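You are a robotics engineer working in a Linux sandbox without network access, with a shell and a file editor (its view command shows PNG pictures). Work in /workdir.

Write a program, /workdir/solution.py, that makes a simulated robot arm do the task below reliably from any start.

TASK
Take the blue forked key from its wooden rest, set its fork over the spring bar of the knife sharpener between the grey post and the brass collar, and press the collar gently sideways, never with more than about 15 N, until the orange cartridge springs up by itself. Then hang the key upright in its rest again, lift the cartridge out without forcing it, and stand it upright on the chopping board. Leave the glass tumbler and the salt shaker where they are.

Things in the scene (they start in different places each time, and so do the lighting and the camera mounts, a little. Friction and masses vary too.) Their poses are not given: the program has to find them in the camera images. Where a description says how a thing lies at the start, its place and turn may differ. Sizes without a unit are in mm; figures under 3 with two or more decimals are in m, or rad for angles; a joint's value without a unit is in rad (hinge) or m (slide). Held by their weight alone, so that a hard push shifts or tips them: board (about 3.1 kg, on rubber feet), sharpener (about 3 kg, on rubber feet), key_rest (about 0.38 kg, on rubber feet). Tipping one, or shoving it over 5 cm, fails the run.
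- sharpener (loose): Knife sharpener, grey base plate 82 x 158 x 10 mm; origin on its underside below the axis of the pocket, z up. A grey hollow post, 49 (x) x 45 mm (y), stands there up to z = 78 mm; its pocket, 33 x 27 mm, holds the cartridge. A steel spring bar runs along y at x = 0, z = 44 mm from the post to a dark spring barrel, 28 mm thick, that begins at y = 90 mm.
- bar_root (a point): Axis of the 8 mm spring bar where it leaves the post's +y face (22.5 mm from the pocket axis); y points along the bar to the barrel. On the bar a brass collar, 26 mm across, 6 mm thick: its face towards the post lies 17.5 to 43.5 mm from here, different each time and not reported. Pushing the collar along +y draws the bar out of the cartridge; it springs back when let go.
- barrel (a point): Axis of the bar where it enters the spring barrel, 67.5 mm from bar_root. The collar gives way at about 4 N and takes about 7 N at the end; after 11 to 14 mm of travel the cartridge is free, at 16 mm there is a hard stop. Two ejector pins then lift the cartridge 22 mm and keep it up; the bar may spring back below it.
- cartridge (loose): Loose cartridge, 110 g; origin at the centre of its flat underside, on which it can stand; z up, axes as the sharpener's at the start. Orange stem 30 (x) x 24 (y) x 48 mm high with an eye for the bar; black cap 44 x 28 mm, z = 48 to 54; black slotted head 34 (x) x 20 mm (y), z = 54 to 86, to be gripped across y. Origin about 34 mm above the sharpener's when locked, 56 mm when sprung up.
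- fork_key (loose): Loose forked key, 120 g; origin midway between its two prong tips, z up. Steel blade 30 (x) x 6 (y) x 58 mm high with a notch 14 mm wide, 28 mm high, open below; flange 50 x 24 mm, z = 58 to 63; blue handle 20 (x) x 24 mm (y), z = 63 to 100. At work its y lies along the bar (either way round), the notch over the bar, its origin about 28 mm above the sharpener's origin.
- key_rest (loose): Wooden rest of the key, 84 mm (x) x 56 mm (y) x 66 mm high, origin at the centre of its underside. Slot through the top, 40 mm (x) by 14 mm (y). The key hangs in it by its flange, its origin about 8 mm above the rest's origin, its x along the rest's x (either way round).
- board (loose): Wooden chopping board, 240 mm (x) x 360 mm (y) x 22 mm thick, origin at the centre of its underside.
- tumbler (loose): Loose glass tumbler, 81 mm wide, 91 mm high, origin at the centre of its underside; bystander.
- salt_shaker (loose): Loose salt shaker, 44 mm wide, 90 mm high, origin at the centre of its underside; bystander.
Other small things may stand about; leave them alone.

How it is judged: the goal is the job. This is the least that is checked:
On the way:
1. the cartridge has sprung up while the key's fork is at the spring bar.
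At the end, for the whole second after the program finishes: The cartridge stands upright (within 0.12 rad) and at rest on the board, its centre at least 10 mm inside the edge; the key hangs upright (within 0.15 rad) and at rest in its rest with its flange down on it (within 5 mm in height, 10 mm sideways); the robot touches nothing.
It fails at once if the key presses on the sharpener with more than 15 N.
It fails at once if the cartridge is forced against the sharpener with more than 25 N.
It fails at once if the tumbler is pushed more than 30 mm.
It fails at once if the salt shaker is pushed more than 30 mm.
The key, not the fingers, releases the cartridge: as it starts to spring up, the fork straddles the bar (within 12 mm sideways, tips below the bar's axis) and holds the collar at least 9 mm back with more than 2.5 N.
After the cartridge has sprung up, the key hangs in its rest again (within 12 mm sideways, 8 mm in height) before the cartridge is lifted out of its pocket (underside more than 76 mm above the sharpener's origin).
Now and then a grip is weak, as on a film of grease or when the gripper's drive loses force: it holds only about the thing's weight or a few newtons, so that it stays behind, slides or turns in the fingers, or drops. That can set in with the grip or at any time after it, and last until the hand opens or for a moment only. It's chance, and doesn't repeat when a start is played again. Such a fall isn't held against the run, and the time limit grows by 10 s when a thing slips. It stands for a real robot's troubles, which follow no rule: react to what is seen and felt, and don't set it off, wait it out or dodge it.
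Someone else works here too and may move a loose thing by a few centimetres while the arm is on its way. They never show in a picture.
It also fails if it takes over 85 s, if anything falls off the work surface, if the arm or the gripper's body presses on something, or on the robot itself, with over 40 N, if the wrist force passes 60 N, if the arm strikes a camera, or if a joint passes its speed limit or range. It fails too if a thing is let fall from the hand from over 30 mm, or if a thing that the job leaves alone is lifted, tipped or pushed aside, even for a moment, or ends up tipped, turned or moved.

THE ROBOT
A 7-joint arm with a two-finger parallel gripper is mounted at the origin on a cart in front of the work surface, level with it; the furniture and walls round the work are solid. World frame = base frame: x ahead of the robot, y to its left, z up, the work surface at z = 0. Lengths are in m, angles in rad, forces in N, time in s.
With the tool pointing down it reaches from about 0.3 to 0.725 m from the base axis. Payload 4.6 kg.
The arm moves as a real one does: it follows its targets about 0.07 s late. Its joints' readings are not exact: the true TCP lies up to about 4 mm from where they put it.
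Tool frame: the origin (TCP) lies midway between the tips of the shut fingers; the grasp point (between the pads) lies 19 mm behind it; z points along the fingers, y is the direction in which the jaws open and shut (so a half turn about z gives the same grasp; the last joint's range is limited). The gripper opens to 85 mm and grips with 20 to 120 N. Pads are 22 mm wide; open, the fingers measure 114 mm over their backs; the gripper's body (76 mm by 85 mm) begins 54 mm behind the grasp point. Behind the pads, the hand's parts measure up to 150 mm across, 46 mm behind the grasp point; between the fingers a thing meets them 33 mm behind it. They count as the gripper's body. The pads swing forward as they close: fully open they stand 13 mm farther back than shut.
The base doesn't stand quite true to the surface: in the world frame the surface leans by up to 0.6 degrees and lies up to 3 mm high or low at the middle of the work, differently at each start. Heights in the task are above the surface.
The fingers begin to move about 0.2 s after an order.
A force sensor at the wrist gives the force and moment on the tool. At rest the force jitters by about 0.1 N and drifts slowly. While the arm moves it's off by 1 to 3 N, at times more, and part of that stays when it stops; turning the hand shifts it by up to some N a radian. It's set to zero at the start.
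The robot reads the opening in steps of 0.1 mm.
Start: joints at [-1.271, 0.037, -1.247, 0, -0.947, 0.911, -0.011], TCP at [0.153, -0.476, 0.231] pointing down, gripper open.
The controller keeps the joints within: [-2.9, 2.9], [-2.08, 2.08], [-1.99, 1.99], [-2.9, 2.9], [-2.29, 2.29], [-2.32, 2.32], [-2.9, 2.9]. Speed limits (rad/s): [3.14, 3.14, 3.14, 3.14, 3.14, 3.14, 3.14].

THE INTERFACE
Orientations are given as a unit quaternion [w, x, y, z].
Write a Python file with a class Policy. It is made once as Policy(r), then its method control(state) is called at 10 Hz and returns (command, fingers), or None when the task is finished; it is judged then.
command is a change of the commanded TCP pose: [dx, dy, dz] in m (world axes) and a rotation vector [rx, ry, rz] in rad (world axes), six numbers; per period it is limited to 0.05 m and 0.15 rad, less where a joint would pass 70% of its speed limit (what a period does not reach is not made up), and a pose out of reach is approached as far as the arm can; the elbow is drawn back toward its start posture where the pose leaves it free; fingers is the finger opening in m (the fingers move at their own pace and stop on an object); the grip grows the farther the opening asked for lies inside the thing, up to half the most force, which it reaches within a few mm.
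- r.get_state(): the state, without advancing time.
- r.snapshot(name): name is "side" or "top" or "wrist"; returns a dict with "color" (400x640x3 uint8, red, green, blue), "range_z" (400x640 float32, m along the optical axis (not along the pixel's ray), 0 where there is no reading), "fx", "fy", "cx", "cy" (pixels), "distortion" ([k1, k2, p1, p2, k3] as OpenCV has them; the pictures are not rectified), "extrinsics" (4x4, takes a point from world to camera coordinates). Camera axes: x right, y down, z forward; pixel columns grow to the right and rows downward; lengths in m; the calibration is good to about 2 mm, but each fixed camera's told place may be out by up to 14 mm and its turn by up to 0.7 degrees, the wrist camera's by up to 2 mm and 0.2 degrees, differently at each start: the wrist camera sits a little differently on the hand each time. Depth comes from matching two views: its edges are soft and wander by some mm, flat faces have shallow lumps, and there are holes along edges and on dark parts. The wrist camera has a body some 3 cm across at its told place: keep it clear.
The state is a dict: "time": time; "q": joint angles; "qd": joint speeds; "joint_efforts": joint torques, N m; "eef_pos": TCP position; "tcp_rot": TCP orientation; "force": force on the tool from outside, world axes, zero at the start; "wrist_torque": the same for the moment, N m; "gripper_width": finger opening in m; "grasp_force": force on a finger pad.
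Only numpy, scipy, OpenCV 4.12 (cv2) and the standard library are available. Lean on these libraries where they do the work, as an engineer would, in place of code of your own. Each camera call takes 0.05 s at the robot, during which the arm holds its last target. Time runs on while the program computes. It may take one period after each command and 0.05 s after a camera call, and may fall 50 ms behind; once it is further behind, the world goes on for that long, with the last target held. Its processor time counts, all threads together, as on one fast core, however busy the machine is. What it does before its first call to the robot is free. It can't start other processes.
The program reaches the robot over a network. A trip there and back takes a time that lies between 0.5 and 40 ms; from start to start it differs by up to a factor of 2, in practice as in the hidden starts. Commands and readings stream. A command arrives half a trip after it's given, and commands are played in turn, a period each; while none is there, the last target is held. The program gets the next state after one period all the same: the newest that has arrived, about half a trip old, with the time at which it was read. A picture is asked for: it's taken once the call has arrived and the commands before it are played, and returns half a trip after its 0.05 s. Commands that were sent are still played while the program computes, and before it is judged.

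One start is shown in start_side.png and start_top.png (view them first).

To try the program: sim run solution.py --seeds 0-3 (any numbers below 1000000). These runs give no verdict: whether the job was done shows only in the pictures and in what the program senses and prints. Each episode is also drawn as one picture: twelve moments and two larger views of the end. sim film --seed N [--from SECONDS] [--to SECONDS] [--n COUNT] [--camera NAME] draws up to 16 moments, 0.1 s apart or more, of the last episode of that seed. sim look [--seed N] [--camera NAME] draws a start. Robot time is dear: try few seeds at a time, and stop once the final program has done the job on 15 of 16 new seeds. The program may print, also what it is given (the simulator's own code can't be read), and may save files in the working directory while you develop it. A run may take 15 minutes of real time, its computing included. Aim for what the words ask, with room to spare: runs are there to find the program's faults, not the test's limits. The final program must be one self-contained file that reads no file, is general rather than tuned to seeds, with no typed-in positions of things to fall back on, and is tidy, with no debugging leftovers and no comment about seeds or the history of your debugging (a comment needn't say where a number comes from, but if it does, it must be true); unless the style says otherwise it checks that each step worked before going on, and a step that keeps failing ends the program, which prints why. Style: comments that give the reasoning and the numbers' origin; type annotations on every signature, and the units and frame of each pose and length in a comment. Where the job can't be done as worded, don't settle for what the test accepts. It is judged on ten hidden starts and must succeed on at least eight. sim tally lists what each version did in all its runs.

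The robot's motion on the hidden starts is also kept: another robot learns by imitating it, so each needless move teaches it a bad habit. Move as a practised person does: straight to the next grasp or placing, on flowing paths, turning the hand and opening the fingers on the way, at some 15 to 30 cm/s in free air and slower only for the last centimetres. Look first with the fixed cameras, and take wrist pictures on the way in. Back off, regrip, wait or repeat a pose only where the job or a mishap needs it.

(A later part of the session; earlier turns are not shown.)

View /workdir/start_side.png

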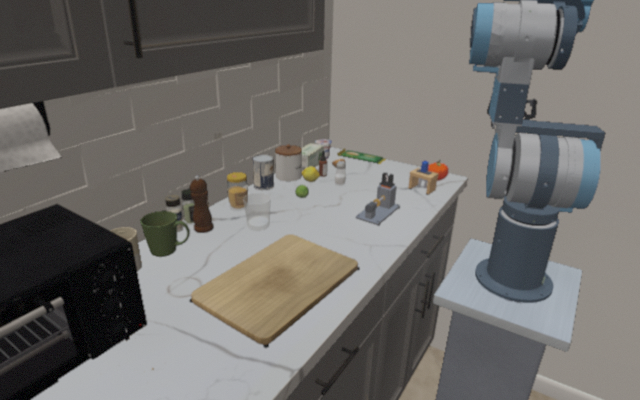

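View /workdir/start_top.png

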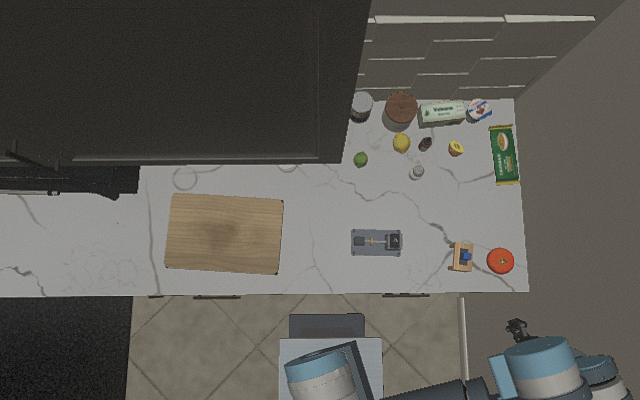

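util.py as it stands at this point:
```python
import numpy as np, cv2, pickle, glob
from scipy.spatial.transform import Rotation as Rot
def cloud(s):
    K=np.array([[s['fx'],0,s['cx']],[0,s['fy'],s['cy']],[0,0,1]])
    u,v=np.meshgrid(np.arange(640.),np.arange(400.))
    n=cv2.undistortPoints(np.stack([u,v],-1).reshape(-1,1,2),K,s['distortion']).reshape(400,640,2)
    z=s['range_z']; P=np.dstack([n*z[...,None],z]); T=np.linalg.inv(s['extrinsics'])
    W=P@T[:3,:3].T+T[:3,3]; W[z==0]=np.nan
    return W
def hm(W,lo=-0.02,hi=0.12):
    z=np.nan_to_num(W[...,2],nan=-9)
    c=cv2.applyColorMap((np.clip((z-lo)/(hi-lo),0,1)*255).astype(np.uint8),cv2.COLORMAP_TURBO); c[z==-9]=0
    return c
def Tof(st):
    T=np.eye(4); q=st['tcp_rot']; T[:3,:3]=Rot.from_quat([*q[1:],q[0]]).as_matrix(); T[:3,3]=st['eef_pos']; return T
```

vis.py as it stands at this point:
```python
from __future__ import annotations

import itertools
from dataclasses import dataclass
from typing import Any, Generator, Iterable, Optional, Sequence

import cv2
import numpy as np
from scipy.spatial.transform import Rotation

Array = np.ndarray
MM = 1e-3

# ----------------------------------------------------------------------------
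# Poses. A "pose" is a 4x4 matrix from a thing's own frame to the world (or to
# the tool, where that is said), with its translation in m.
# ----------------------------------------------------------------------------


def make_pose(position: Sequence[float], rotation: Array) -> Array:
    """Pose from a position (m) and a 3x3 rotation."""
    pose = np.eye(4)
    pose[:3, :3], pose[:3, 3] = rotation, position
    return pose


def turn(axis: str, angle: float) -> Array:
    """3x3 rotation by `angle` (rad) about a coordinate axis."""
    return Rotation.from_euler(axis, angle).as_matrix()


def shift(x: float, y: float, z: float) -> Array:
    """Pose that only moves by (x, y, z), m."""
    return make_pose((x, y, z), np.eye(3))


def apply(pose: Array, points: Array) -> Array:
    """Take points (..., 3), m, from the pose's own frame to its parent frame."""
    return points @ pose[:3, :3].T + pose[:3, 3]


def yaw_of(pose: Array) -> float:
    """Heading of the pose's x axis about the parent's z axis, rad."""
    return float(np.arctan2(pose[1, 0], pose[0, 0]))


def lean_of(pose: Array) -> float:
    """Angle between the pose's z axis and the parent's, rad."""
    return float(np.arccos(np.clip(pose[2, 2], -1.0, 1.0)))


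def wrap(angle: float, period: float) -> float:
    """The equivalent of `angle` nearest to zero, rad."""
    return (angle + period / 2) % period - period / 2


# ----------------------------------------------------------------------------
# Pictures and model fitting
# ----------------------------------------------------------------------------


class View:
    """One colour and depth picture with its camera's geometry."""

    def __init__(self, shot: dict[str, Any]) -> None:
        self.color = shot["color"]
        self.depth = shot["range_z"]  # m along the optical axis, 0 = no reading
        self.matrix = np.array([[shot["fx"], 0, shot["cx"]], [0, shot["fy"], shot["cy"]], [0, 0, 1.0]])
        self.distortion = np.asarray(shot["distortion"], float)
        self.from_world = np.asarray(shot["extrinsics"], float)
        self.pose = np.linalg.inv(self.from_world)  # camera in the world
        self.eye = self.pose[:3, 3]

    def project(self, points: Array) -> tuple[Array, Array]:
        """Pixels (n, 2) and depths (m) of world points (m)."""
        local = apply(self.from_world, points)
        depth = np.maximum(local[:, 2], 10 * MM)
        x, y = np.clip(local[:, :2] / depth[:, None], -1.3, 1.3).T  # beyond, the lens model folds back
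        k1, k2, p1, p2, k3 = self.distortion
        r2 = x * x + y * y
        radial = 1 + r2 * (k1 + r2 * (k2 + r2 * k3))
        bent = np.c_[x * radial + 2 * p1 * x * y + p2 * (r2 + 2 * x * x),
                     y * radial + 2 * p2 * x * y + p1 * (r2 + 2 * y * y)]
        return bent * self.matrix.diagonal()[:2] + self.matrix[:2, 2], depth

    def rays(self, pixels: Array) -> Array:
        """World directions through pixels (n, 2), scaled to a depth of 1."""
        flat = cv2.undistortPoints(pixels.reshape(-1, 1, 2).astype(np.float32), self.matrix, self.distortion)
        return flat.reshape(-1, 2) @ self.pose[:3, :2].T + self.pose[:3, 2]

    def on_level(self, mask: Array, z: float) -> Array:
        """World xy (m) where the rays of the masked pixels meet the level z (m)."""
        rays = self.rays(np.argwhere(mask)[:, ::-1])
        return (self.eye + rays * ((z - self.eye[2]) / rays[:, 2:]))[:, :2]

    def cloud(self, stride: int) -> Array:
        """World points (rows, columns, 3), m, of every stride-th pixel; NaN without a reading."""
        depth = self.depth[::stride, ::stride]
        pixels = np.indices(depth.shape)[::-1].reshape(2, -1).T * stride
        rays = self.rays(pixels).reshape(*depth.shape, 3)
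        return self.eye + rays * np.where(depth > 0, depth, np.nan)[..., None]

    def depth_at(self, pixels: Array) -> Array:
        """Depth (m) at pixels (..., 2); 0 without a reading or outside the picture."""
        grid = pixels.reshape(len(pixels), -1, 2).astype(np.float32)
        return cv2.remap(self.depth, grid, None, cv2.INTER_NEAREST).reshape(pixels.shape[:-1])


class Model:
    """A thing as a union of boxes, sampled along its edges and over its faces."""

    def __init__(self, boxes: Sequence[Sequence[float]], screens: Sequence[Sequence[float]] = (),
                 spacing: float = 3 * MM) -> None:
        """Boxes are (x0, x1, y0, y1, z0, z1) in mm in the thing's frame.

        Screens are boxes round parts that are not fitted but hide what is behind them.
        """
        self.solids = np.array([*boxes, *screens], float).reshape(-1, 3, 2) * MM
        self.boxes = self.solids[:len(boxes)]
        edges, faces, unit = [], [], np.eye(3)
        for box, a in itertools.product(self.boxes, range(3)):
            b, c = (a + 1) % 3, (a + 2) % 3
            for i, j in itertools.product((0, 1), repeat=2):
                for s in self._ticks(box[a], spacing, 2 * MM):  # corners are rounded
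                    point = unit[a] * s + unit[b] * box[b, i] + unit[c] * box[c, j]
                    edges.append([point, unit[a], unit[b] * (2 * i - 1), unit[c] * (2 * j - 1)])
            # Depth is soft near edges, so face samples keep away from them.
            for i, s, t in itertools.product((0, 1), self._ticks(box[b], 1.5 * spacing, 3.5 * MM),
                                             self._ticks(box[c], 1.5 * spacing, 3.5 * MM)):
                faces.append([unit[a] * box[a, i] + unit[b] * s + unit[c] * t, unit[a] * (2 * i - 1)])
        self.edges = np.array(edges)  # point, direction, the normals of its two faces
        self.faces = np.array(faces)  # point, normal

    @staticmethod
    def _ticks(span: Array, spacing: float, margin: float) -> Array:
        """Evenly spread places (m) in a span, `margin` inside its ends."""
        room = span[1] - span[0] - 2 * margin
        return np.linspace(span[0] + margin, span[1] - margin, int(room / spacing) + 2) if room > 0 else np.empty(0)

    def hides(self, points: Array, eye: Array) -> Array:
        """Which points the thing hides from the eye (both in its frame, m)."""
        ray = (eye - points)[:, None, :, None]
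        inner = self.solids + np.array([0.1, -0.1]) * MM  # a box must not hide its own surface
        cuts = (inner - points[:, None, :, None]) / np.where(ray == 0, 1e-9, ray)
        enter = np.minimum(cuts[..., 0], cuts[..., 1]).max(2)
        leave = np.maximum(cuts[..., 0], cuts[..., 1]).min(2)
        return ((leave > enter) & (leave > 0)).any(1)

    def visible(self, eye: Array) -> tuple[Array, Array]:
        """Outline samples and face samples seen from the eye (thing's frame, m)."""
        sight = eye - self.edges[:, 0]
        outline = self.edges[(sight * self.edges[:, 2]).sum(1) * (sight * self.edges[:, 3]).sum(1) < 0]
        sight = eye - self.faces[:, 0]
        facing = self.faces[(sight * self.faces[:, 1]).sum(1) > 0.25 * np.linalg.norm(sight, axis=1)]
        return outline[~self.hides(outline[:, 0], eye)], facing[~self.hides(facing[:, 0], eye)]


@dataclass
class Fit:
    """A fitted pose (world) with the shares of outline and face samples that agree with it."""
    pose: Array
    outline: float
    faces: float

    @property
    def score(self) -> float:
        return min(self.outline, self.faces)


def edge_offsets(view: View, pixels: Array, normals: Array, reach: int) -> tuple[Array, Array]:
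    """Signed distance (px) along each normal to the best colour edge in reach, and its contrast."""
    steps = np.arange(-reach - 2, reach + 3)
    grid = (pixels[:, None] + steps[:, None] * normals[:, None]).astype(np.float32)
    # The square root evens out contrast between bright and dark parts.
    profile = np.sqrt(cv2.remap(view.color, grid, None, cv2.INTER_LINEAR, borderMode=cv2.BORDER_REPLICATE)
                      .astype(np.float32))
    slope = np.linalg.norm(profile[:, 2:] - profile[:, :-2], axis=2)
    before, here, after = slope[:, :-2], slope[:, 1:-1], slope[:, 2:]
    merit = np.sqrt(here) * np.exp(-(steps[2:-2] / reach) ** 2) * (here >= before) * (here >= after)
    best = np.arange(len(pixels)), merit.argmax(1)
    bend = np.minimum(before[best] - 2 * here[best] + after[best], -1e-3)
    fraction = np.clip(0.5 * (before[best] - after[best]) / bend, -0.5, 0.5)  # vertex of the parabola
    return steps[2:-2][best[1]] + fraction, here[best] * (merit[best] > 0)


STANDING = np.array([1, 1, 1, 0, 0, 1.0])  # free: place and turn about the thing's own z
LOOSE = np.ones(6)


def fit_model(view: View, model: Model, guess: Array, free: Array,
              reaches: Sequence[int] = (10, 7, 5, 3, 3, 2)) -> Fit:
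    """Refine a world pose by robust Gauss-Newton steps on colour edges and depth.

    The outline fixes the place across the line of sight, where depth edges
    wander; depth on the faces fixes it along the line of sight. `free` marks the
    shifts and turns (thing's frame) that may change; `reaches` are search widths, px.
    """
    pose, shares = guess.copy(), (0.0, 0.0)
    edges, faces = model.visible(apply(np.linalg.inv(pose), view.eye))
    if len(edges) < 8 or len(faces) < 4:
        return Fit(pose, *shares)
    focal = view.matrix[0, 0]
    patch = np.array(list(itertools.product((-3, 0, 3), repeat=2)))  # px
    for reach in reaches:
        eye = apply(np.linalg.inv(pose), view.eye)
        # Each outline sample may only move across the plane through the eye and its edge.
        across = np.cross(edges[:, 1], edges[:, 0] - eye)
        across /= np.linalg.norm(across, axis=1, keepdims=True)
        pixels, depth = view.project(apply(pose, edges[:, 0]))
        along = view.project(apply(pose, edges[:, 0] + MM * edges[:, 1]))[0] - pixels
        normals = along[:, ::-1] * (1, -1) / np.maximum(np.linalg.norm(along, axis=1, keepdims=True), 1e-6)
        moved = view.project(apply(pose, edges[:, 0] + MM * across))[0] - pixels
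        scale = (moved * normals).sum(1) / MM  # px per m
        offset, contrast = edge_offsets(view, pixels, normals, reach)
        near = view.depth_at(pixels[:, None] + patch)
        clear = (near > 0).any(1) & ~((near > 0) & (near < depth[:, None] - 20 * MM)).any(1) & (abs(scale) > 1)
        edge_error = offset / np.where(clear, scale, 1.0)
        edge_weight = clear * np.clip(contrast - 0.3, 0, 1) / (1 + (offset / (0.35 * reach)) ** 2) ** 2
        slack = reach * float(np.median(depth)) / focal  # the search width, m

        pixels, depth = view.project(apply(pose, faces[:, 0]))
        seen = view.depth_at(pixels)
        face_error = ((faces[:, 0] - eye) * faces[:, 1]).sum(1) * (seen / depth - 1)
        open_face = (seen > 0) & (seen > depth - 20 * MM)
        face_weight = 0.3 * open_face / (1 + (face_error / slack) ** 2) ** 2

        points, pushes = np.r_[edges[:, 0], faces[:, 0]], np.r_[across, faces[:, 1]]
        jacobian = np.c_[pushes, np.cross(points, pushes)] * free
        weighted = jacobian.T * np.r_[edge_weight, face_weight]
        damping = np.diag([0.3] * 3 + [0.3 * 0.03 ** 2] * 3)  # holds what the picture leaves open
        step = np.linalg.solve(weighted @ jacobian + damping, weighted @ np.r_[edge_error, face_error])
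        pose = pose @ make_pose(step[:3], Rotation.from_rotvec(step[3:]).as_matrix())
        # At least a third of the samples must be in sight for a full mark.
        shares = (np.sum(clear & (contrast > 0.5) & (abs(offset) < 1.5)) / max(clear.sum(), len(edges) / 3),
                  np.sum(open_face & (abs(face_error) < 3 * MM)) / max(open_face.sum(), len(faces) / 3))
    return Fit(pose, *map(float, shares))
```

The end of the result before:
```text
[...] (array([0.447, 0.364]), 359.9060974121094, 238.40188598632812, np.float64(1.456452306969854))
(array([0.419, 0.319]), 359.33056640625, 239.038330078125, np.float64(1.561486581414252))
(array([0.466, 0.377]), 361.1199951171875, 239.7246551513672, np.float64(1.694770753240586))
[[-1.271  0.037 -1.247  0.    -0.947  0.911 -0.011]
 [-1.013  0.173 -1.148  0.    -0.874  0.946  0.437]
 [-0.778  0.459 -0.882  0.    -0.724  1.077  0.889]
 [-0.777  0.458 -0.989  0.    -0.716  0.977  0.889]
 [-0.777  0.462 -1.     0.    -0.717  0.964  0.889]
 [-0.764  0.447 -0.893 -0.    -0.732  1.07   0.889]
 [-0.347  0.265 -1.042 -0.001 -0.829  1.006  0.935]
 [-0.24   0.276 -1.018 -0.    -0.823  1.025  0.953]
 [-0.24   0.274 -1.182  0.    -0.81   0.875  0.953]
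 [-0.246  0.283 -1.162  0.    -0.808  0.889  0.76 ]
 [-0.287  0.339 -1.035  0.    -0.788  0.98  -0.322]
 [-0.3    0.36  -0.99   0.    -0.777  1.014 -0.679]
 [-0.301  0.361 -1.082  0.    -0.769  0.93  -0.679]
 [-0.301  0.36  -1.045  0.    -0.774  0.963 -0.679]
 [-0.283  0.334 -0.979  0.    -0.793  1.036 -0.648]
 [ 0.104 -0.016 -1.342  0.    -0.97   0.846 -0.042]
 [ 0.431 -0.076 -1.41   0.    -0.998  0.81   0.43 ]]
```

```bash
cd /workdir; cat > body.py <<'E'


def search_model(view: View, model: Model, guess: Array, radius: float) -> Array:
    """Coarse world pose of a standing thing within `radius` (m) and 0.3 rad of a guess.

    Slides the model's relief, with a rim of bare surface, over a height map.
    """
    relief = model.relief
    cell = model.spacing
    span = int(radius / cell)
    half = span + int(np.linalg.norm(relief[:, :2], axis=1).max() / cell) + 2
    points = view.cloud(3).reshape(-1, 3) - guess[:3, 3]
    points = points[(abs(points[:, :2]).max(1) < half * cell) & (points[:, 2] > -30 * MM)]
    if len(points) < 50:
        return guess
    low = points[abs(points[:, 2]) < 8 * MM, 2]
    floor = float(np.median(low)) if len(low) > 200 else 0.0
    points = points[points[:, 2] - floor < relief[:, 2].max() + 8 * MM]  # drops the hand
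    heights = np.full((2 * half + 1,) * 2, np.nan, np.float32)
    np.fmax.at(heights, tuple((np.rint(points[:, :2] / cell).astype(int) + half).T), points[:, 2] - floor)
    windows = np.lib.stride_tricks.sliding_window_view(heights, (2 * span + 1,) * 2)
    offsets = np.arange(-span, span + 1) * cell
    pull = 0.02 * np.hypot(*np.meshgrid(offsets, offsets)) / radius  # ties go to the guess
    best_cost, best = np.inf, guess
    for yaw in yaw_of(guess) + np.arange(-3, 4) * 0.1:
        corner = np.rint(relief[:, :2] @ turn("z", yaw)[:2, :2].T / cell).astype(int) + half - span
        misfit = np.minimum(abs(windows[corner[:, 0], corner[:, 1]] - relief[:, 2, None, None].astype(np.float32))
                            / (10 * MM), 1)
        cost = np.where(np.isnan(misfit), 0.5, misfit).mean(0) + pull  # an unseen cell is half a miss
        i, j = np.unravel_index(cost.argmin(), cost.shape)
        if cost[i, j] < best_cost:
            best_cost = cost[i, j]
            best = make_pose(guess[:3, 3] + (offsets[i], offsets[j], floor), turn("z", yaw))
    return best


def locate(view: View, model: Model, guess: Array) -> Fit:
    """Follow a standing thing from its last world pose, or search if it is no longer there."""
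    fit = fit_model(view, model, guess, STANDING)
    if fit.score < 0.85:
        # 90 mm covers the top camera's error (some 30 mm) and a move by someone else.
        found = fit_model(view, model, search_model(view, model, guess, 90 * MM), STANDING)
        if found.score < 0.85:  # a second pass settles a start that was at the edge of reach
            found = fit_model(view, model, found.pose, STANDING)
        fit = max(fit, found, key=lambda f: f.score)
    return fit


# ----------------------------------------------------------------------------
# The things. Sizes are the task's, in each thing's own frame, unless marked
# "measured" (from wrist pictures).
# ----------------------------------------------------------------------------

KEY = Model([(-15, -7, -3, 3, 0, 28), (7, 15, -3, 3, 0, 28), (-15, 15, -3, 3, 28, 58),
             (-25, 25, -12, 12, 58, 63), (-10, 10, -12, 12, 63, 100)])
HUNG_KEY = Model([(-25, 25, -12, 12, 58, 63), (-10, 10, -12, 12, 63, 100)])
# The slot in the head is about 10 mm wide (measured).
CARTRIDGE = Model([(-15, 15, -12, 12, 0, 48), (-22, 22, -14, 14, 48, 54),
                   (-17, -5, -10, 10, 54, 86), (5, 17, -10, 10, 54, 86)])
CARTRIDGE_TOP = Model([(-22, 22, -14, 14, 48, 54), (-17, -5, -10, 10, 54, 86), (5, 17, -10, 10, 54, 86)])
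# The rest's top is about 8 mm thick (measured); the screen is the key or the slot.
REST = Model([(-42, 42, -28, 28, 58, 66)], [(-25, 25, -12, 12, 66, 71), (-10, 10, -12, 12, 71, 108)])
# The plate begins 30 mm behind the pocket axis (measured). Screens: cartridge; bar, collar and barrel.
SHARPENER = Model([(-41, 41, -30, 128, 0, 10), (-24.5, 24.5, -22.5, 22.5, 10, 78)],
                  [(-22, 22, -14, 14, 78, 142), (-14, 14, 22.5, 126, 10, 58)], 4 * MM)
BOARD = Model([(-120, 120, -180, 180, 0, 22)], spacing=10 * MM)

BAR_HEIGHT = 44 * MM  # sharpener frame
COLLAR_RADIUS, COLLAR_THICKNESS = 13 * MM, 6 * MM
COLLAR_RANGE = (40 * MM, 66 * MM)  # y of its face towards the post, sharpener frame
FORK_HEIGHT = 28 * MM  # key origin at work, sharpener frame
BLADE_HALF = 3 * MM
HANG_HEIGHT = 8 * MM  # key origin, rest frame
LOCKED_HEIGHT, SPRUNG_HEIGHT = 34 * MM, 56 * MM  # cartridge origin, sharpener frame
POST_HEIGHT, REST_HEIGHT, BOARD_HEIGHT = 78 * MM, 66 * MM, 22 * MM
KEY_HEIGHT, CARTRIDGE_HEIGHT = 100 * MM, 86 * MM
GRIP_WIDTH = 20 * MM  # of both the key's handle and the cartridge's head

DOWN = turn("x", np.pi)  # tool pointing down, with its x (the camera's side) along +x
# Tool poses in the thing's frame. The fingertips stop 4 mm short of the flange or cap.
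# The key is gripped across x, since a finger along the bar would hit the cartridge, and with
# the camera on the post's side, from where it sees both collar and cartridge.
KEY_GRASP = make_pose((0, 0, 67 * MM), turn("z", -np.pi / 2) @ DOWN)
CARTRIDGE_GRASP = make_pose((0, 0, 58 * MM), DOWN)
GOOD_SCORE = 0.6


def footprint(points: Array) -> tuple[Array, Array, float]:
    """Centre (m), long and short side (m) and heading of the long side (rad) of world xy points."""
    centre, size, angle = cv2.minAreaRect((points / MM).astype(np.float32))
    heading = np.radians(angle) + (np.pi / 2 if size[0] < size[1] else 0.0)
    return np.array(centre) * MM, np.sort(size)[::-1] * MM, float(heading)


def blobs(mask: Array, least: int) -> list[Array]:
    """Masks of the connected regions of at least `least` pixels."""
    count, labels, stats, _ = cv2.connectedComponentsWithStats(mask.astype(np.uint8))
    return [labels == i for i in range(1, count) if stats[i, cv2.CC_STAT_AREA] >= least]


def rectangle_like(view: View, mask: Array, z: float, size: tuple[float, float],
                   name: str) -> tuple[Array, Array, float]:
    """The region whose outline on the level z (m) is nearest to size (m): mask, centre, heading."""
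    found = [(blob, *footprint(view.on_level(blob, z))) for blob in blobs(mask, 150)]
    found = [f for f in found if np.all(abs(f[2] / size - 1) < 0.35)]
    if not found:
        raise Mishap(f"the top camera does not show the {name}")
    blob, centre, _, heading = min(found, key=lambda f: abs(f[2] - size).sum())
    return blob, centre, heading


def survey(view: View) -> tuple[Array, Array, Array]:
    """Rough world poses of rest, sharpener and board from the top camera."""
    points = view.cloud(1)
    x, y, z = points.transpose(2, 0, 1)
    zone = cv2.morphologyEx(((x > 0.25) & (np.hypot(x, y) < 0.9) & (z > -0.04) & (z < 0.16)).astype(np.uint8),
                            cv2.MORPH_CLOSE, np.ones((5, 5))) > 0  # in reach, on the work surface
    # Colours are taken relative to the white counter, which cancels the light's tint.
    color = view.color / np.median(view.color[zone & (abs(z) < 20 * MM)], axis=0).astype(np.float32)
    red, green, blue = color.transpose(2, 0, 1)

    def tidy(mask: Array, least: int) -> Array:
        """Fill pinholes, then drop whatever is thinner than `least` px, such as the counter's veins."""
        filled = cv2.morphologyEx((mask & zone).astype(np.uint8), cv2.MORPH_CLOSE, np.ones((3, 3)))
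        return cv2.morphologyEx(filled, cv2.MORPH_OPEN, np.ones((least, least)))

    wood = (red > 1.25 * blue) & (green > 0.65 * red) & (red > 0.55)
    _, centre, heading = rectangle_like(view, tidy(wood, 5), BOARD_HEIGHT, (0.36, 0.24), "board")
    board = make_pose((*centre, 0), turn("z", wrap(heading - np.pi / 2, np.pi)))

    blob, centre, heading = rectangle_like(view, tidy(color.mean(2) < 0.84, 7), 10 * MM, (0.158, 0.082), "sharpener")
    along = np.array([np.cos(heading), np.sin(heading)])
    ahead = (view.on_level(blob, 10 * MM) - centre) @ along > 0
    if np.nanmean(z[blob][ahead]) > np.nanmean(z[blob][~ahead]):  # +y leads away from the tall post
        along, heading = -along, heading + np.pi
    sharpener = make_pose((*(centre - 49 * MM * along), 0), turn("z", heading - np.pi / 2))

    # The key is the blue spot with the most raised wood round it.
    raised = wood & zone & (z > 35 * MM)
    tops = []
    for blob in blobs(zone & (blue > 1.4 * red) & (z > 50 * MM), 10):
        spot = view.on_level(blob, HANG_HEIGHT + 0.9 * KEY_HEIGHT).mean(0)
        tops.append((spot, raised & (np.hypot(x - spot[0], y - spot[1]) < 60 * MM)))
    spot, top = max(tops, key=lambda t: t[1].sum(), default=(None, raised & False))
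    if top.sum() < 60:
        raise Mishap("the top camera does not show the key in its rest")
    heading = footprint(view.on_level(top, REST_HEIGHT))[2]
    # The rest is the same either way round; the way nearer the sharpener's needs the least turning.
    heading = yaw_of(sharpener) + wrap(heading - yaw_of(sharpener), np.pi)
    return make_pose((*spot, 0), turn("z", heading)), sharpener, board


def find_collar(view: View, sharpener: Array) -> Optional[float]:
    """y (m, sharpener frame) of the collar's face towards the post, seen from the post's side."""
    box = np.array(list(itertools.product((-15, 15), (36, 92), (29, 59)))) * MM
    region = np.zeros(view.depth.shape, np.uint8)
    cv2.fillConvexPoly(region, cv2.convexHull(view.project(apply(sharpener, box))[0].astype(np.int32)), 1)
    pixels = np.argwhere(region)
    red, green, blue = view.color[region > 0].astype(np.float32).T
    pixels = pixels[(red > 1.7 * blue) & (green > 1.3 * blue) & (green > 0.55 * red) & (red > 40)]  # brass
    if len(pixels) < 40:
        return None
    # Cut the rays with the endless cylinder of the collar's rim: the last cuts mark its far face.
    eye = apply(np.linalg.inv(sharpener), view.eye) - (0, 0, BAR_HEIGHT)
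    rays = view.rays(pixels[:, ::-1]) @ sharpener[:3, :3]
    a, b = (rays[:, ::2] ** 2).sum(1), rays[:, ::2] @ eye[::2]
    root = b * b - a * (eye[::2] @ eye[::2] - COLLAR_RADIUS ** 2)
    hit = root > 0.3 * a * COLLAR_RADIUS ** 2  # grazing rays are too sensitive
    if hit.sum() < 30:
        return None
    cuts = eye[1] + rays[hit, 1] * (-b[hit] - np.sqrt(root[hit])) / a[hit]
    face = float(np.percentile(cuts, 98)) - COLLAR_THICKNESS
    return face if COLLAR_RANGE[0] - 3 * MM < face < COLLAR_RANGE[1] + 3 * MM else None


def cartridge_height(view: View, sharpener: Array) -> Optional[float]:
    """Whichever of the locked and the sprung height (m) the head's top is seen at, if either."""
    marks = np.array(list(itertools.product((-13, -10, 10, 13), (-5, -2, 2, 5), (86,)))) * MM
    for height in (SPRUNG_HEIGHT, LOCKED_HEIGHT):
        pixels, depth = view.project(apply(sharpener, marks + (0, 0, height)))
        if np.sum(abs(view.depth_at(pixels) - depth) < 6 * MM) >= 6:
            return height
    return None


# ----------------------------------------------------------------------------
# Motion
# ----------------------------------------------------------------------------

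PERIOD = 0.1  # s
CRUISE_SPEED = 0.19  # mean m/s of a stroke, which peaks at pi/2 times that: 30 cm/s
TURN_SPEED = 0.8  # mean rad/s, for a peak below the limit of 0.15 rad a period


@dataclass
class Stroke:
    """One eased piece of motion: a shift (m) and a rotation vector (rad), world axes."""
    shift: Array
    rotation: Array
    ticks: int
    done: int = 0

    @property
    def share(self) -> float:
        return 0.5 - 0.5 * np.cos(np.pi * np.clip(self.done / self.ticks, 0, 1))


class Path:
    """The commanded tool pose (world) as a sum of strokes.

    Overlapping strokes round off corners and take in corrections without a stop.
    """

    def __init__(self, pose: Array) -> None:
        self.base = self.pose = pose
        self.strokes: list[Stroke] = []

    def _after(self, shares: Iterable[float]) -> Array:
        """The pose with these shares of the strokes done."""
        position, rotation = self.base[:3, 3], self.base[:3, :3]
        for stroke, share in zip(self.strokes, shares):
            position = position + share * stroke.shift
            rotation = Rotation.from_rotvec(share * stroke.rotation).as_matrix() @ rotation
        return make_pose(position, rotation)

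    @property
    def end(self) -> Array:
        """Where the strokes under way lead."""
        return self._after(itertools.repeat(1.0))

    @property
    def ticks_left(self) -> int:
        return max((s.ticks - s.done for s in self.strokes), default=0)

    def add(self, move: Sequence[float], speed: float, least: int = 3,
            rotation: Sequence[float] = (0, 0, 0), delay: int = 0) -> Stroke:
        """Add a world shift (m) and turn (rad) at a mean speed (m/s), over at least `least` periods."""
        seconds = max(np.linalg.norm(move) / speed, np.linalg.norm(rotation) / TURN_SPEED)
        stroke = Stroke(np.array(move, float), np.array(rotation, float),
                        max(least, int(np.ceil(seconds / PERIOD))), -delay)
        self.strokes.append(stroke)
        return stroke

    def steer(self, goal: Array, speed: float = CRUISE_SPEED, least: int = 3) -> Stroke:
        """Head for the goal's xy and orientation, leaving the height alone."""
        end = self.end
        rotation = Rotation.from_matrix(goal[:3, :3] @ end[:3, :3].T).as_rotvec()
        return self.add((*(goal - end)[:2, 3], 0), speed, least, rotation)

    def lift_to(self, z: float, speed: float = CRUISE_SPEED, least: int = 3, delay: int = 0) -> Stroke:
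        """Head for the height z (m, world), leaving the rest alone."""
        return self.add((0, 0, z - self.end[2, 3]), speed, least, delay=delay)

    def halt(self) -> None:
        """Drop what is left of the strokes."""
        self.base, self.strokes = self.pose, []

    def advance(self) -> Array:
        """The next period's command: shift (m) and rotation vector (rad), world axes."""
        for stroke in self.strokes:
            stroke.done += 1
        before, self.pose = self.pose, self._after(s.share for s in self.strokes)
        if self.ticks_left <= 0:
            self.halt()
        return np.r_[(self.pose - before)[:3, 3],
                     Rotation.from_matrix(self.pose[:3, :3] @ before[:3, :3].T).as_rotvec()]


# ----------------------------------------------------------------------------
# The job. Steps are generators that yield once per control period.
# ----------------------------------------------------------------------------

Step = Generator[None, None, None]
OPEN_WIDTH = 46 * MM  # 13 mm to spare on each side of a handle
TRIES = 4


class Mishap(Exception):
    """A step did not work."""


@dataclass
class Grip:
    """A thing in the hand."""
    model: Model
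    grasp: Array  # intended tool pose, thing's frame
    pose: Array  # the thing in the tool frame, as the wrist camera sees it


class Policy:
    """Unlocks the cartridge with the key, hangs the key up and stands the cartridge on the board."""

    def __init__(self, r: Any) -> None:
        self.robot = r
        self.state = r.get_state()
        self.path = Path(self.tool)
        self.fingers = OPEN_WIDTH
        self.mount = np.eye(4)  # wrist camera in the tool frame, as told
        self.squint = 0.0  # m along tool y at which that camera sees the middle of the jaws
        self.rest = self.sharpener = self.board = self.key = np.eye(4)  # world poses
        self.collar = COLLAR_RANGE[0]  # y of the collar's face, m, sharpener frame
        self.grip: Optional[Grip] = None
        self.sprung = False
        self.steps = self.job()

    def control(self, state: dict[str, Any]) -> Optional[tuple[Array, float]]:
        self.state = state
        try:
            next(self.steps)
        except StopIteration:
            return None
        except Mishap as mishap:
            print(f"Stopped: {mishap}")
            return None
        return self.path.advance(), self.fingers

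    # -- sensing --------------------------------------------------------------

    @property
    def tool(self) -> Array:
        """Measured tool pose, world."""
        return make_pose(self.state["eef_pos"], Rotation.from_quat(self.state["tcp_rot"], scalar_first=True).as_matrix())

    @property
    def force(self) -> Array:
        """Wrist force, N, world axes."""
        return np.asarray(self.state["force"], float)

    def look(self) -> View:
        """Take a wrist picture and update how the held thing sits in the hand."""
        view = View(self.robot.snapshot("wrist"))
        if self.grip is not None:
            tool = view.pose @ np.linalg.inv(self.mount)
            jaws = abs(self.grip.grasp[:3, 1])
            fit = fit_model(view, self.grip.model, tool @ self.grip.pose, np.r_[1, 1, 1, jaws])
            if fit.score > GOOD_SCORE:
                self.grip.pose = np.linalg.inv(tool) @ fit.pose
        return view

    def see_rest(self, view: View) -> bool:
        fit = locate(view, REST, self.rest)
        if fit.score > GOOD_SCORE:
            self.rest = fit.pose
        return fit.score > GOOD_SCORE

    def see_hung_key(self, view: View) -> bool:
        if not self.see_rest(view):
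            return False
        self.key = self.rest @ shift(0, 0, HANG_HEIGHT)
        fit = fit_model(view, HUNG_KEY, self.key, STANDING)
        if fit.score > 0.5:
            self.key = fit.pose
        return fit.score > 0.5

    def see_sharpener(self, view: View) -> bool:
        fit = locate(view, SHARPENER, self.sharpener)
        if fit.score > GOOD_SCORE:
            self.sharpener = fit.pose
        return fit.score > GOOD_SCORE

    def see_collar(self, view: View) -> bool:
        collar = find_collar(view, self.sharpener) if self.see_sharpener(view) else None
        self.collar = collar or self.collar
        return collar is not None

    def see_board(self, view: View) -> bool:
        fit = locate(view, BOARD, self.board)
        if fit.score > GOOD_SCORE:
            self.board = fit.pose
        return fit.score > GOOD_SCORE

    # -- moves ----------------------------------------------------------------

    def tick(self) -> Step:
        yield
        if self.grip is not None and self.state["gripper_width"] < GRIP_WIDTH - 6 * MM:
            raise Mishap("lost the grip")

    def finish(self, ticks: int = 0) -> Step:
        while self.path.ticks_left > ticks:
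            yield from self.tick()

    def pause(self, ticks: int) -> Step:
        for _ in range(ticks):
            yield from self.tick()

    def rise(self, clear: float, top: float, speed: float = CRUISE_SPEED) -> Step:
        self.path.lift_to(top, speed, 5)
        while self.path.pose[2, 3] < clear:
            yield from self.tick()

    def gap_to(self, goal: Array) -> float:
        return float(np.linalg.norm((goal - self.path.pose)[:2, 3]))

    def approach(self, goal: Callable[[], Array], see: Callable[[View], bool], over: float, gate: float) -> Step:
        transit = self.path.steer(goal())
        if goal()[2, 3] + over < self.path.end[2, 3]:
            delay = transit.ticks // 3
            self.path.lift_to(goal()[2, 3] + over, least=transit.ticks - delay, delay=delay)
        else:
            self.path.lift_to(goal()[2, 3] + over, least=transit.ticks // 2)
        while self.gap_to(goal()) > 70 * MM:
            yield from self.tick()
        if see(self.look()):
            self.path.steer(goal(), least=max(3, transit.ticks - transit.done))
        yield from self.tick()
        for _ in range(TRIES):
            while self.gap_to(goal()) > 15 * MM:
                yield from self.tick()
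            seen = see(self.look())
            self.path.steer(goal())
            if seen and self.gap_to(goal()) < 25 * MM:
                break
            yield from self.tick()
        else:
            raise Mishap("cannot see the target")
        while self.gap_to(goal()) > 8 * MM:
            yield from self.tick()
        self.path.lift_to(goal()[2, 3] + gate, 0.12, 4)
        yield from self.finish(2)
        for _ in range(TRIES):
            seen = see(self.look())
            self.path.steer(goal(), 0.1)
            if seen and self.gap_to(goal()) < 3 * MM:
                return
            yield from self.finish()
        raise Mishap("cannot see the target")

    def descend(self, z: float, speed: float, limit: float, early: int = 0) -> Step:
        zero = self.force
        self.path.lift_to(z, speed)
        while self.path.ticks_left > early:
            yield from self.tick()
            if np.linalg.norm(self.force - zero) > limit:
                self.path.halt()
                raise Mishap("bumped into something")

    def set_down(self, z: float, speed: float) -> Step:
        yield from self.descend(z + 2 * MM, speed, 9.0, 1)
        zero = self.force
        for _ in range(8):
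            self.path.add((0, 0, -0.8 * MM), 1.0, 1)
            yield from self.tick()
            if (self.force - zero)[2] > 3.0:
                self.path.halt()
                return
        raise Mishap("no touch")

    def close_on(self, model: Model, grasp: Array, pose: Array) -> Step:
        self.fingers = GRIP_WIDTH - 8 * MM
        for _ in range(15):
            yield from self.tick()
            if self.state["grasp_force"] > 30:
                break
        if abs(self.state["gripper_width"] - GRIP_WIDTH) > 4 * MM:
            raise Mishap("missed")
        self.grip = Grip(model, grasp, np.linalg.inv(self.tool) @ pose)

    def let_go(self) -> Step:
        self.grip, self.fingers = None, OPEN_WIDTH
        for _ in range(10):
            yield from self.tick()
            if self.state["gripper_width"] > GRIP_WIDTH + 4 * MM:
                break

    def grasp_pose(self, thing: Array, grasp: Array) -> Array:
        return thing @ grasp @ shift(0, -self.squint, 0)

    def carry_pose(self, thing: Array) -> Array:
        return thing @ np.linalg.inv(self.grip.pose)

    # -- steps ----------------------------------------------------------------

    def take_key(self) -> Step:
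        def goal() -> Array:
            return self.grasp_pose(self.key, KEY_GRASP)
        yield from self.approach(goal, self.see_hung_key, 90 * MM, 42 * MM)
        yield from self.descend(goal()[2, 3], 0.08, 12.0, 3)
        yield from self.close_on(KEY, KEY_GRASP, self.key)
        z = self.path.end[2, 3]
        yield from self.rise(z + 55 * MM, z + 125 * MM)
        self.look()
        self.squint = apply(self.grip.pose, KEY_GRASP[:3, 3])[1]

    def fork_pose(self, travel: float) -> Array:
        return self.carry_pose(self.sharpener @ shift(0, self.collar - BLADE_HALF + travel, FORK_HEIGHT))

    def unlock(self) -> Step:
        def goal() -> Array:
            return self.fork_pose(-4 * MM)
        yield from self.approach(goal, self.see_collar, 105 * MM, 55 * MM)
        yield from self.descend(goal()[2, 3], 0.06, 7.0, 1)
        along = self.sharpener[:3, 1]
        zero = self.force
        self.path.add(along * 14.5 * MM, 0.018)
        yield from self.finish()
        for _ in range(8):
            if cartridge_height(self.look(), self.sharpener) == SPRUNG_HEIGHT:
                self.sprung = True
                break
            if (zero - self.force) @ along > 11:
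                break
            self.path.add(along * 0.8 * MM, 1.0, 1)
            yield from self.tick()
        self.path.add(along * (along @ (self.fork_pose(-2 * MM) - self.path.end)[:3, 3]), 0.04)
        yield from self.finish(1)
        z = self.path.end[2, 3]
        yield from self.rise(z + 112 * MM, z + 130 * MM, 0.15)

    def hang_key(self) -> Step:
        def goal() -> Array:
            return self.carry_pose(self.rest @ shift(0, 0, HANG_HEIGHT))
        yield from self.approach(goal, self.see_rest, 95 * MM, 68 * MM)
        yield from self.set_down(goal()[2, 3], 0.07)
        yield from self.let_go()
        z = self.path.end[2, 3]
        yield from self.rise(z + 35 * MM, z + 95 * MM)
        if not self.see_hung_key(self.look()):
            raise Mishap("key is not in its rest")

    def take_cartridge(self) -> Step:
        def thing() -> Array:
            return self.sharpener @ shift(0, 0, SPRUNG_HEIGHT)
        def goal() -> Array:
            return self.grasp_pose(thing(), CARTRIDGE_GRASP)
        yield from self.approach(goal, self.see_sharpener, 65 * MM, 36 * MM)
        yield from self.descend(goal()[2, 3], 0.07, 12.0, 3)
        yield from self.close_on(CARTRIDGE, CARTRIDGE_GRASP, thing())
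        z = self.path.end[2, 3]
        yield from self.rise(z + 27 * MM, z + 45 * MM, 0.05)

    def place_cartridge(self) -> Step:
        def goal() -> Array:
            room = np.array([120 - 60, 180 - 70]) * MM
            spot = np.clip(apply(np.linalg.inv(self.board), np.zeros(3))[:2], -room, room)
            where = apply(self.board, np.array([*spot, BOARD_HEIGHT]))
            return self.carry_pose(make_pose(where, turn("z", yaw_of(self.sharpener))))
        yield from self.approach(goal, self.see_board, 45 * MM, 15 * MM)
        yield from self.set_down(goal()[2, 3], 0.05)
        self.placed = self.tool @ self.grip.pose
        yield from self.let_go()
        z = self.path.end[2, 3]
        self.path.lift_to(z + 60 * MM, 0.12)
        yield from self.finish()
        fit_model(self.look(), CARTRIDGE, self.placed, LOOSE)

    def job(self) -> Step:
        self.rest, self.sharpener, self.board = survey(View(self.robot.snapshot("top")))
        self.key = self.rest @ shift(0, 0, HANG_HEIGHT)
        self.mount = np.linalg.inv(self.tool) @ View(self.robot.snapshot("wrist")).pose
        yield from self.take_key()
        yield from self.unlock()
        yield from self.hang_key()
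        yield from self.take_cartridge()
        yield from self.place_cartridge()
E
python3 - <<'E'
s=open('vis.py').read()
s=s.replace("Any, Generator","Any, Callable, Generator")
s=s.replace("""        self.faces = np.array(faces)  # point, normal
""","""        self.faces = np.array(faces)  # point, normal
        self.spacing = spacing
        # The relief: heights over the footprint and a 12 mm rim, leaving out screened places.
        xs, ys = (np.linspace(self.boxes[:, a, 0].min() - 12 * MM, self.boxes[:, a, 1].max() + 12 * MM, 16)
                  for a in (0, 1))
        grid = np.array(list(itertools.product(xs, ys)))
        under = ((grid[:, None] > self.solids[:, :2, 0]) & (grid[:, None] < self.solids[:, :2, 1])).all(2)
        self.relief = np.c_[grid, (under * self.solids[:, 2, 1]).max(1)][~under[:, len(boxes):].any(1)]
""")
open('solution.py','w').write(s+open('body.py').read())
E
cat > t1.py <<'E'
from solution import *
from util import *
import time
np.set_printoptions(precision=2,suppress=True,linewidth=200)
def show(n,f): print(n,f.pose[:3,3]*1000,round(np.degrees(yaw_of(f.pose)),2),round(np.degrees(lean_of(f.pose)),2),round(f.outline,2),round(f.faces,2))
for f in sorted(glob.glob('data/st*')):
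    v=View(pickle.load(open(f,'rb'))['top']); t=time.process_time(); o=survey(v); print(round(time.process_time()-t,3),[(p[:2,3]*1000,round(np.degrees(yaw_of(p)))) for p in o])
log,pics=pickle.load(open(sorted(glob.glob('data/pr*'))[-1],'rb'))
rest,sh,bo=survey(View(pics[0]))
w=[p for p in pics if p['tag'] not in('top','side')]
for i,p in enumerate(w):
    v=View(p); m,g=(REST,rest) if i<5 else (SHARPENER,sh) if i<11 else (BOARD,bo)
    t=time.process_time(); f=locate(v,m,g@shift(.03,.02,0)); t=time.process_time()-t; show(f'{i} {t:.3f}',f)
    if i<5: show('   key',fit_model(v,HUNG_KEY,f.pose@shift(0,0,.008),STANDING))
    elif i<11: print('   ',find_collar(v,f.pose),cartridge_height(v,f.pose)); c=fit_model(v,CARTRIDGE_TOP,f.pose@shift(0,0,.034),STANDING); c.pose=np.linalg.inv(f.pose)@c.pose; show('    cart',c)
E
OMP_NUM_THREADS=1 python3 t1.py
```

```text
0.087 [(array([ 547.98, -329.64]), -16), (array([ 459.71, -127.56]), -21), (array([441.94, 257.59]), -4)]
0.075 [(array([ 452.48, -437.55]), -6), (array([ 578.92, -177.62]), 22), (array([430.65, 292.05]), -3)]
0.082 [(array([ 541.37, -432.29]), 0), (array([ 487.01, -204.91]), 4), (array([437.99, 392.97]), -3)]
0.083 [(array([ 498.9, -341.8]), -25), (array([ 471.36, -120.69]), -25), (array([439.45, 430.56]), -2)]
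0.075 [(array([ 453.15, -392.24]), -2), (array([ 506.41, -178.42]), -23), (array([553.6 , 294.97]), 1)]
0.073 [(array([ 530.28, -337.49]), -12), (array([471.25, -21.93]), -11), (array([446.7 , 363.72]), -7)]
0.072 [(array([ 454.71, -408.24]), 17), (array([ 606.01, -191.95]), -5), (array([419.44, 318.36]), 0)]
0.071 [(array([ 470.46, -373.03]), -12), (array([ 430.8 , -121.36]), -14), (array([466.  , 376.81]), 7)]
0 0.042 [ 468.46 -458.81   -1.38] 2.54 0.0 0.88 0.98
   key [ 469.61 -458.68    5.94] 2.09 0.0 0.8 0.95
1 0.048 [ 468.87 -460.87   -1.33] 2.84 0.0 0.93 0.96
   key [ 469.88 -460.9     6.62] 2.67 0.0 0.78 0.97
2 0.038 [ 468.72 -462.01   -1.2 ] 2.4 0.0 1.0 0.99
   key [ 469.13 -461.9     6.38] 2.65 0.0 0.72 1.0
3 0.039 [ 468.75 -461.93   -1.07] 2.43 0.0 0.99 0.99
   key [ 469.06 -461.79    6.57] 2.56 0.0 0.71 1.0
4 0.040 [ 468.69 -461.84   -0.94] 2.48 0.0 0.9 1.0
   key [ 468.96 -461.51    6.91] 3.04 0.0 0.63 0.95
5 0.032 [ 593.11 -190.57   -2.5 ] 23.9 0.0 0.88 0.96
    0.04318883388653855 0.034
    cart [ 1.37  1.11 34.61] 1.13 0.0 0.86 0.91
6 0.039 [ 594.58 -191.37   -2.68] 24.49 0.0 0.98 0.98
    0.04392322827652359 0.034
    cart [ 0.96  1.42 34.66] 0.44 0.0 0.75 0.92
7 0.029 [ 594.78 -191.69   -2.46] 24.16 0.0 1.0 0.91
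    0.043628639471571945 0.034
    cart [ 1.08  0.06 34.44] -3.09 0.0 0.53 0.79
8 0.038 [ 594.7  -191.41   -2.38] 24.32 0.0 0.99 0.99
    0.043784311738289144 0.034
    cart [ 0.96  0.55 34.39] -1.12 0.0 0.52 0.91
9 0.029 [ 588.49 -190.76   -2.66] 23.86 0.0 0.97 0.98
    0.044019726235141186 0.034
    cart [ 2.08  1.12 34.04] -0.79 0.0 0.53 0.84
10 0.029 [ 588.43 -190.6    -2.4 ] 23.91 0.0 0.98 0.99
    0.04392986909228373 0.034
    cart [ 2.03  1.18 34.21] -0.17 0.0 0.57 0.93
11 0.018 [438.42 277.52  -2.99] -2.27 0.0 0.91 0.98
```

```bash
cd /workdir; cat > hook.py <<'E'

# ---- development wrapper ----
import pickle as _pk, time as _tm, os as _os
np.set_printoptions(precision=1,suppress=True,linewidth=200)
_Base=Policy
class _R:
    def __init__(s,r,p): s.r=r; s.p=p
    def get_state(s): return s.r.get_state()
    def snapshot(s,n):
        d=s.r.snapshot(n); s.p.pics.append(dict(d,name=n,t=s.p.state['time'],stack=s.p.stack(),grip=None if getattr(s.p,'grip',None) is None else s.p.grip.pose.copy(),rest=s.p.rest,sh=s.p.sharpener,board=s.p.board,mount=s.p.mount)); return d
_fm=fit_model
_fits=[]
def fit_model(view,model,*a,**k):
    f=_fm(view,model,*a,**k); _fits.append(([n for n,m in globals().items() if m is model][0],f)); return f
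class Policy(_Base):
    def __init__(s,r):
        s.pics=[]; s.log=[]; s.raw=r; s.did=set()
        super().__init__(_R(r,s))
    def stack(s):
        g=s.steps; o=[]
        while g is not None and hasattr(g,'gi_code'): o.append(g.gi_code.co_name); g=g.gi_yieldfrom
        return '/'.join(x for x in o[1:] if x not in('tick',))
    def control(s,st):
        _fits.clear(); t=_tm.process_time()
        try: out=super().control(st)
        except Exception:
            import traceback; print(traceback.format_exc()); out=None
        s.log.append(dict(st,cmd=s.path.pose.copy(),fing=s.fingers,stack=s.stack(),fits=list(_fits),cpu=_tm.process_time()-t,grip=None if s.grip is None else s.grip.pose.copy(),collar=s.collar,sh=s.sharpener,rest=s.rest,npic=len(s.pics)))
        if out is not None: out=_inject(s,st,out)
        else:
            for n in('top','side','wrist'): s.robot.snapshot(n)
            name=f'data/run_{int(_tm.time()*10)%10**7}_{_os.getpid()}.pk'
            _pk.dump(([dict(l,fits=[(n,f.pose,f.outline,f.faces) for n,f in l['fits']]) for l in s.log],s.pics),open(name,'wb')); print(name)
        return out
def _inject(s,st,out): return out
E
cat > show.py <<'E'
import sys,pickle,numpy as np
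from scipy.spatial.transform import Rotation as R
np.set_printoptions(precision=1,suppress=True,linewidth=220,floatmode='fixed')
log,pics=pickle.load(open(sys.argv[1],'rb'))
a,b=(float(sys.argv[2]),float(sys.argv[3])) if len(sys.argv)>3 else (0,999)
only='-f' in sys.argv
pp=None
for l in log:
    v=0 if pp is None else np.linalg.norm(l['eef_pos']-pp['eef_pos'])/(l['time']-pp['time']+1e-9); pp=l
    if not a<=l['time']<=b or (only and not l['fits']): continue
    print(f"{l['time']:.2f} {l['eef_pos']*1000} v{v*100:.0f} F{l['force']} w{l['gripper_width']*1000:.1f} g{l['grasp_force']:.0f} {l['stack']}")
    for n,p,o,f in l['fits']: print(f"      {n} {p[:3,3]*1000} {np.degrees(R.from_matrix(p[:3,:3]).as_euler('xyz'))} {o:.2f} {f:.2f}")
    if l['fits'] and l['grip'] is not None: print('      grip',l['grip'][:3,3]*1000,np.degrees(np.arcsin(l['grip'][0,2])).round(1),'collar',round(l['collar']*1000,1),'cpu',round(l['cpu'],3))
E
cat > inj_top.py <<'E'
def _inject(s,st,out):
    k=s.stack()
    if 'let_go' in k and k not in s.did: s.did.add(k); s.robot.snapshot('top'); s.robot.snapshot('side')
    return out
E
cat solution.py hook.py inj_top.py > dev.py; sim run dev.py --seeds 1; python3 show.py $(ls -t data/run*|head -1)
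```

```text
seed 1: stopped at 85.00 s: out of time (85.0 s)
  peaks (forces smoothed over 0.04 s; joint_speed as a share of its limit): {'wrist_N': 12.82, 'joint_speed': 0.29}
seed 1 drawn, picture: /workdir/pics/film_10_1.png
1 run
ls: cannot access 'data/run*': No such file or directory
Traceback (most recent call last):
  File "/workdir/show.py", line 4, in <module>
    log,pics=pickle.load(open(sys.argv[1],'rb'))
                              ~~~~~~~~^^^
IndexError: list index out of range
```

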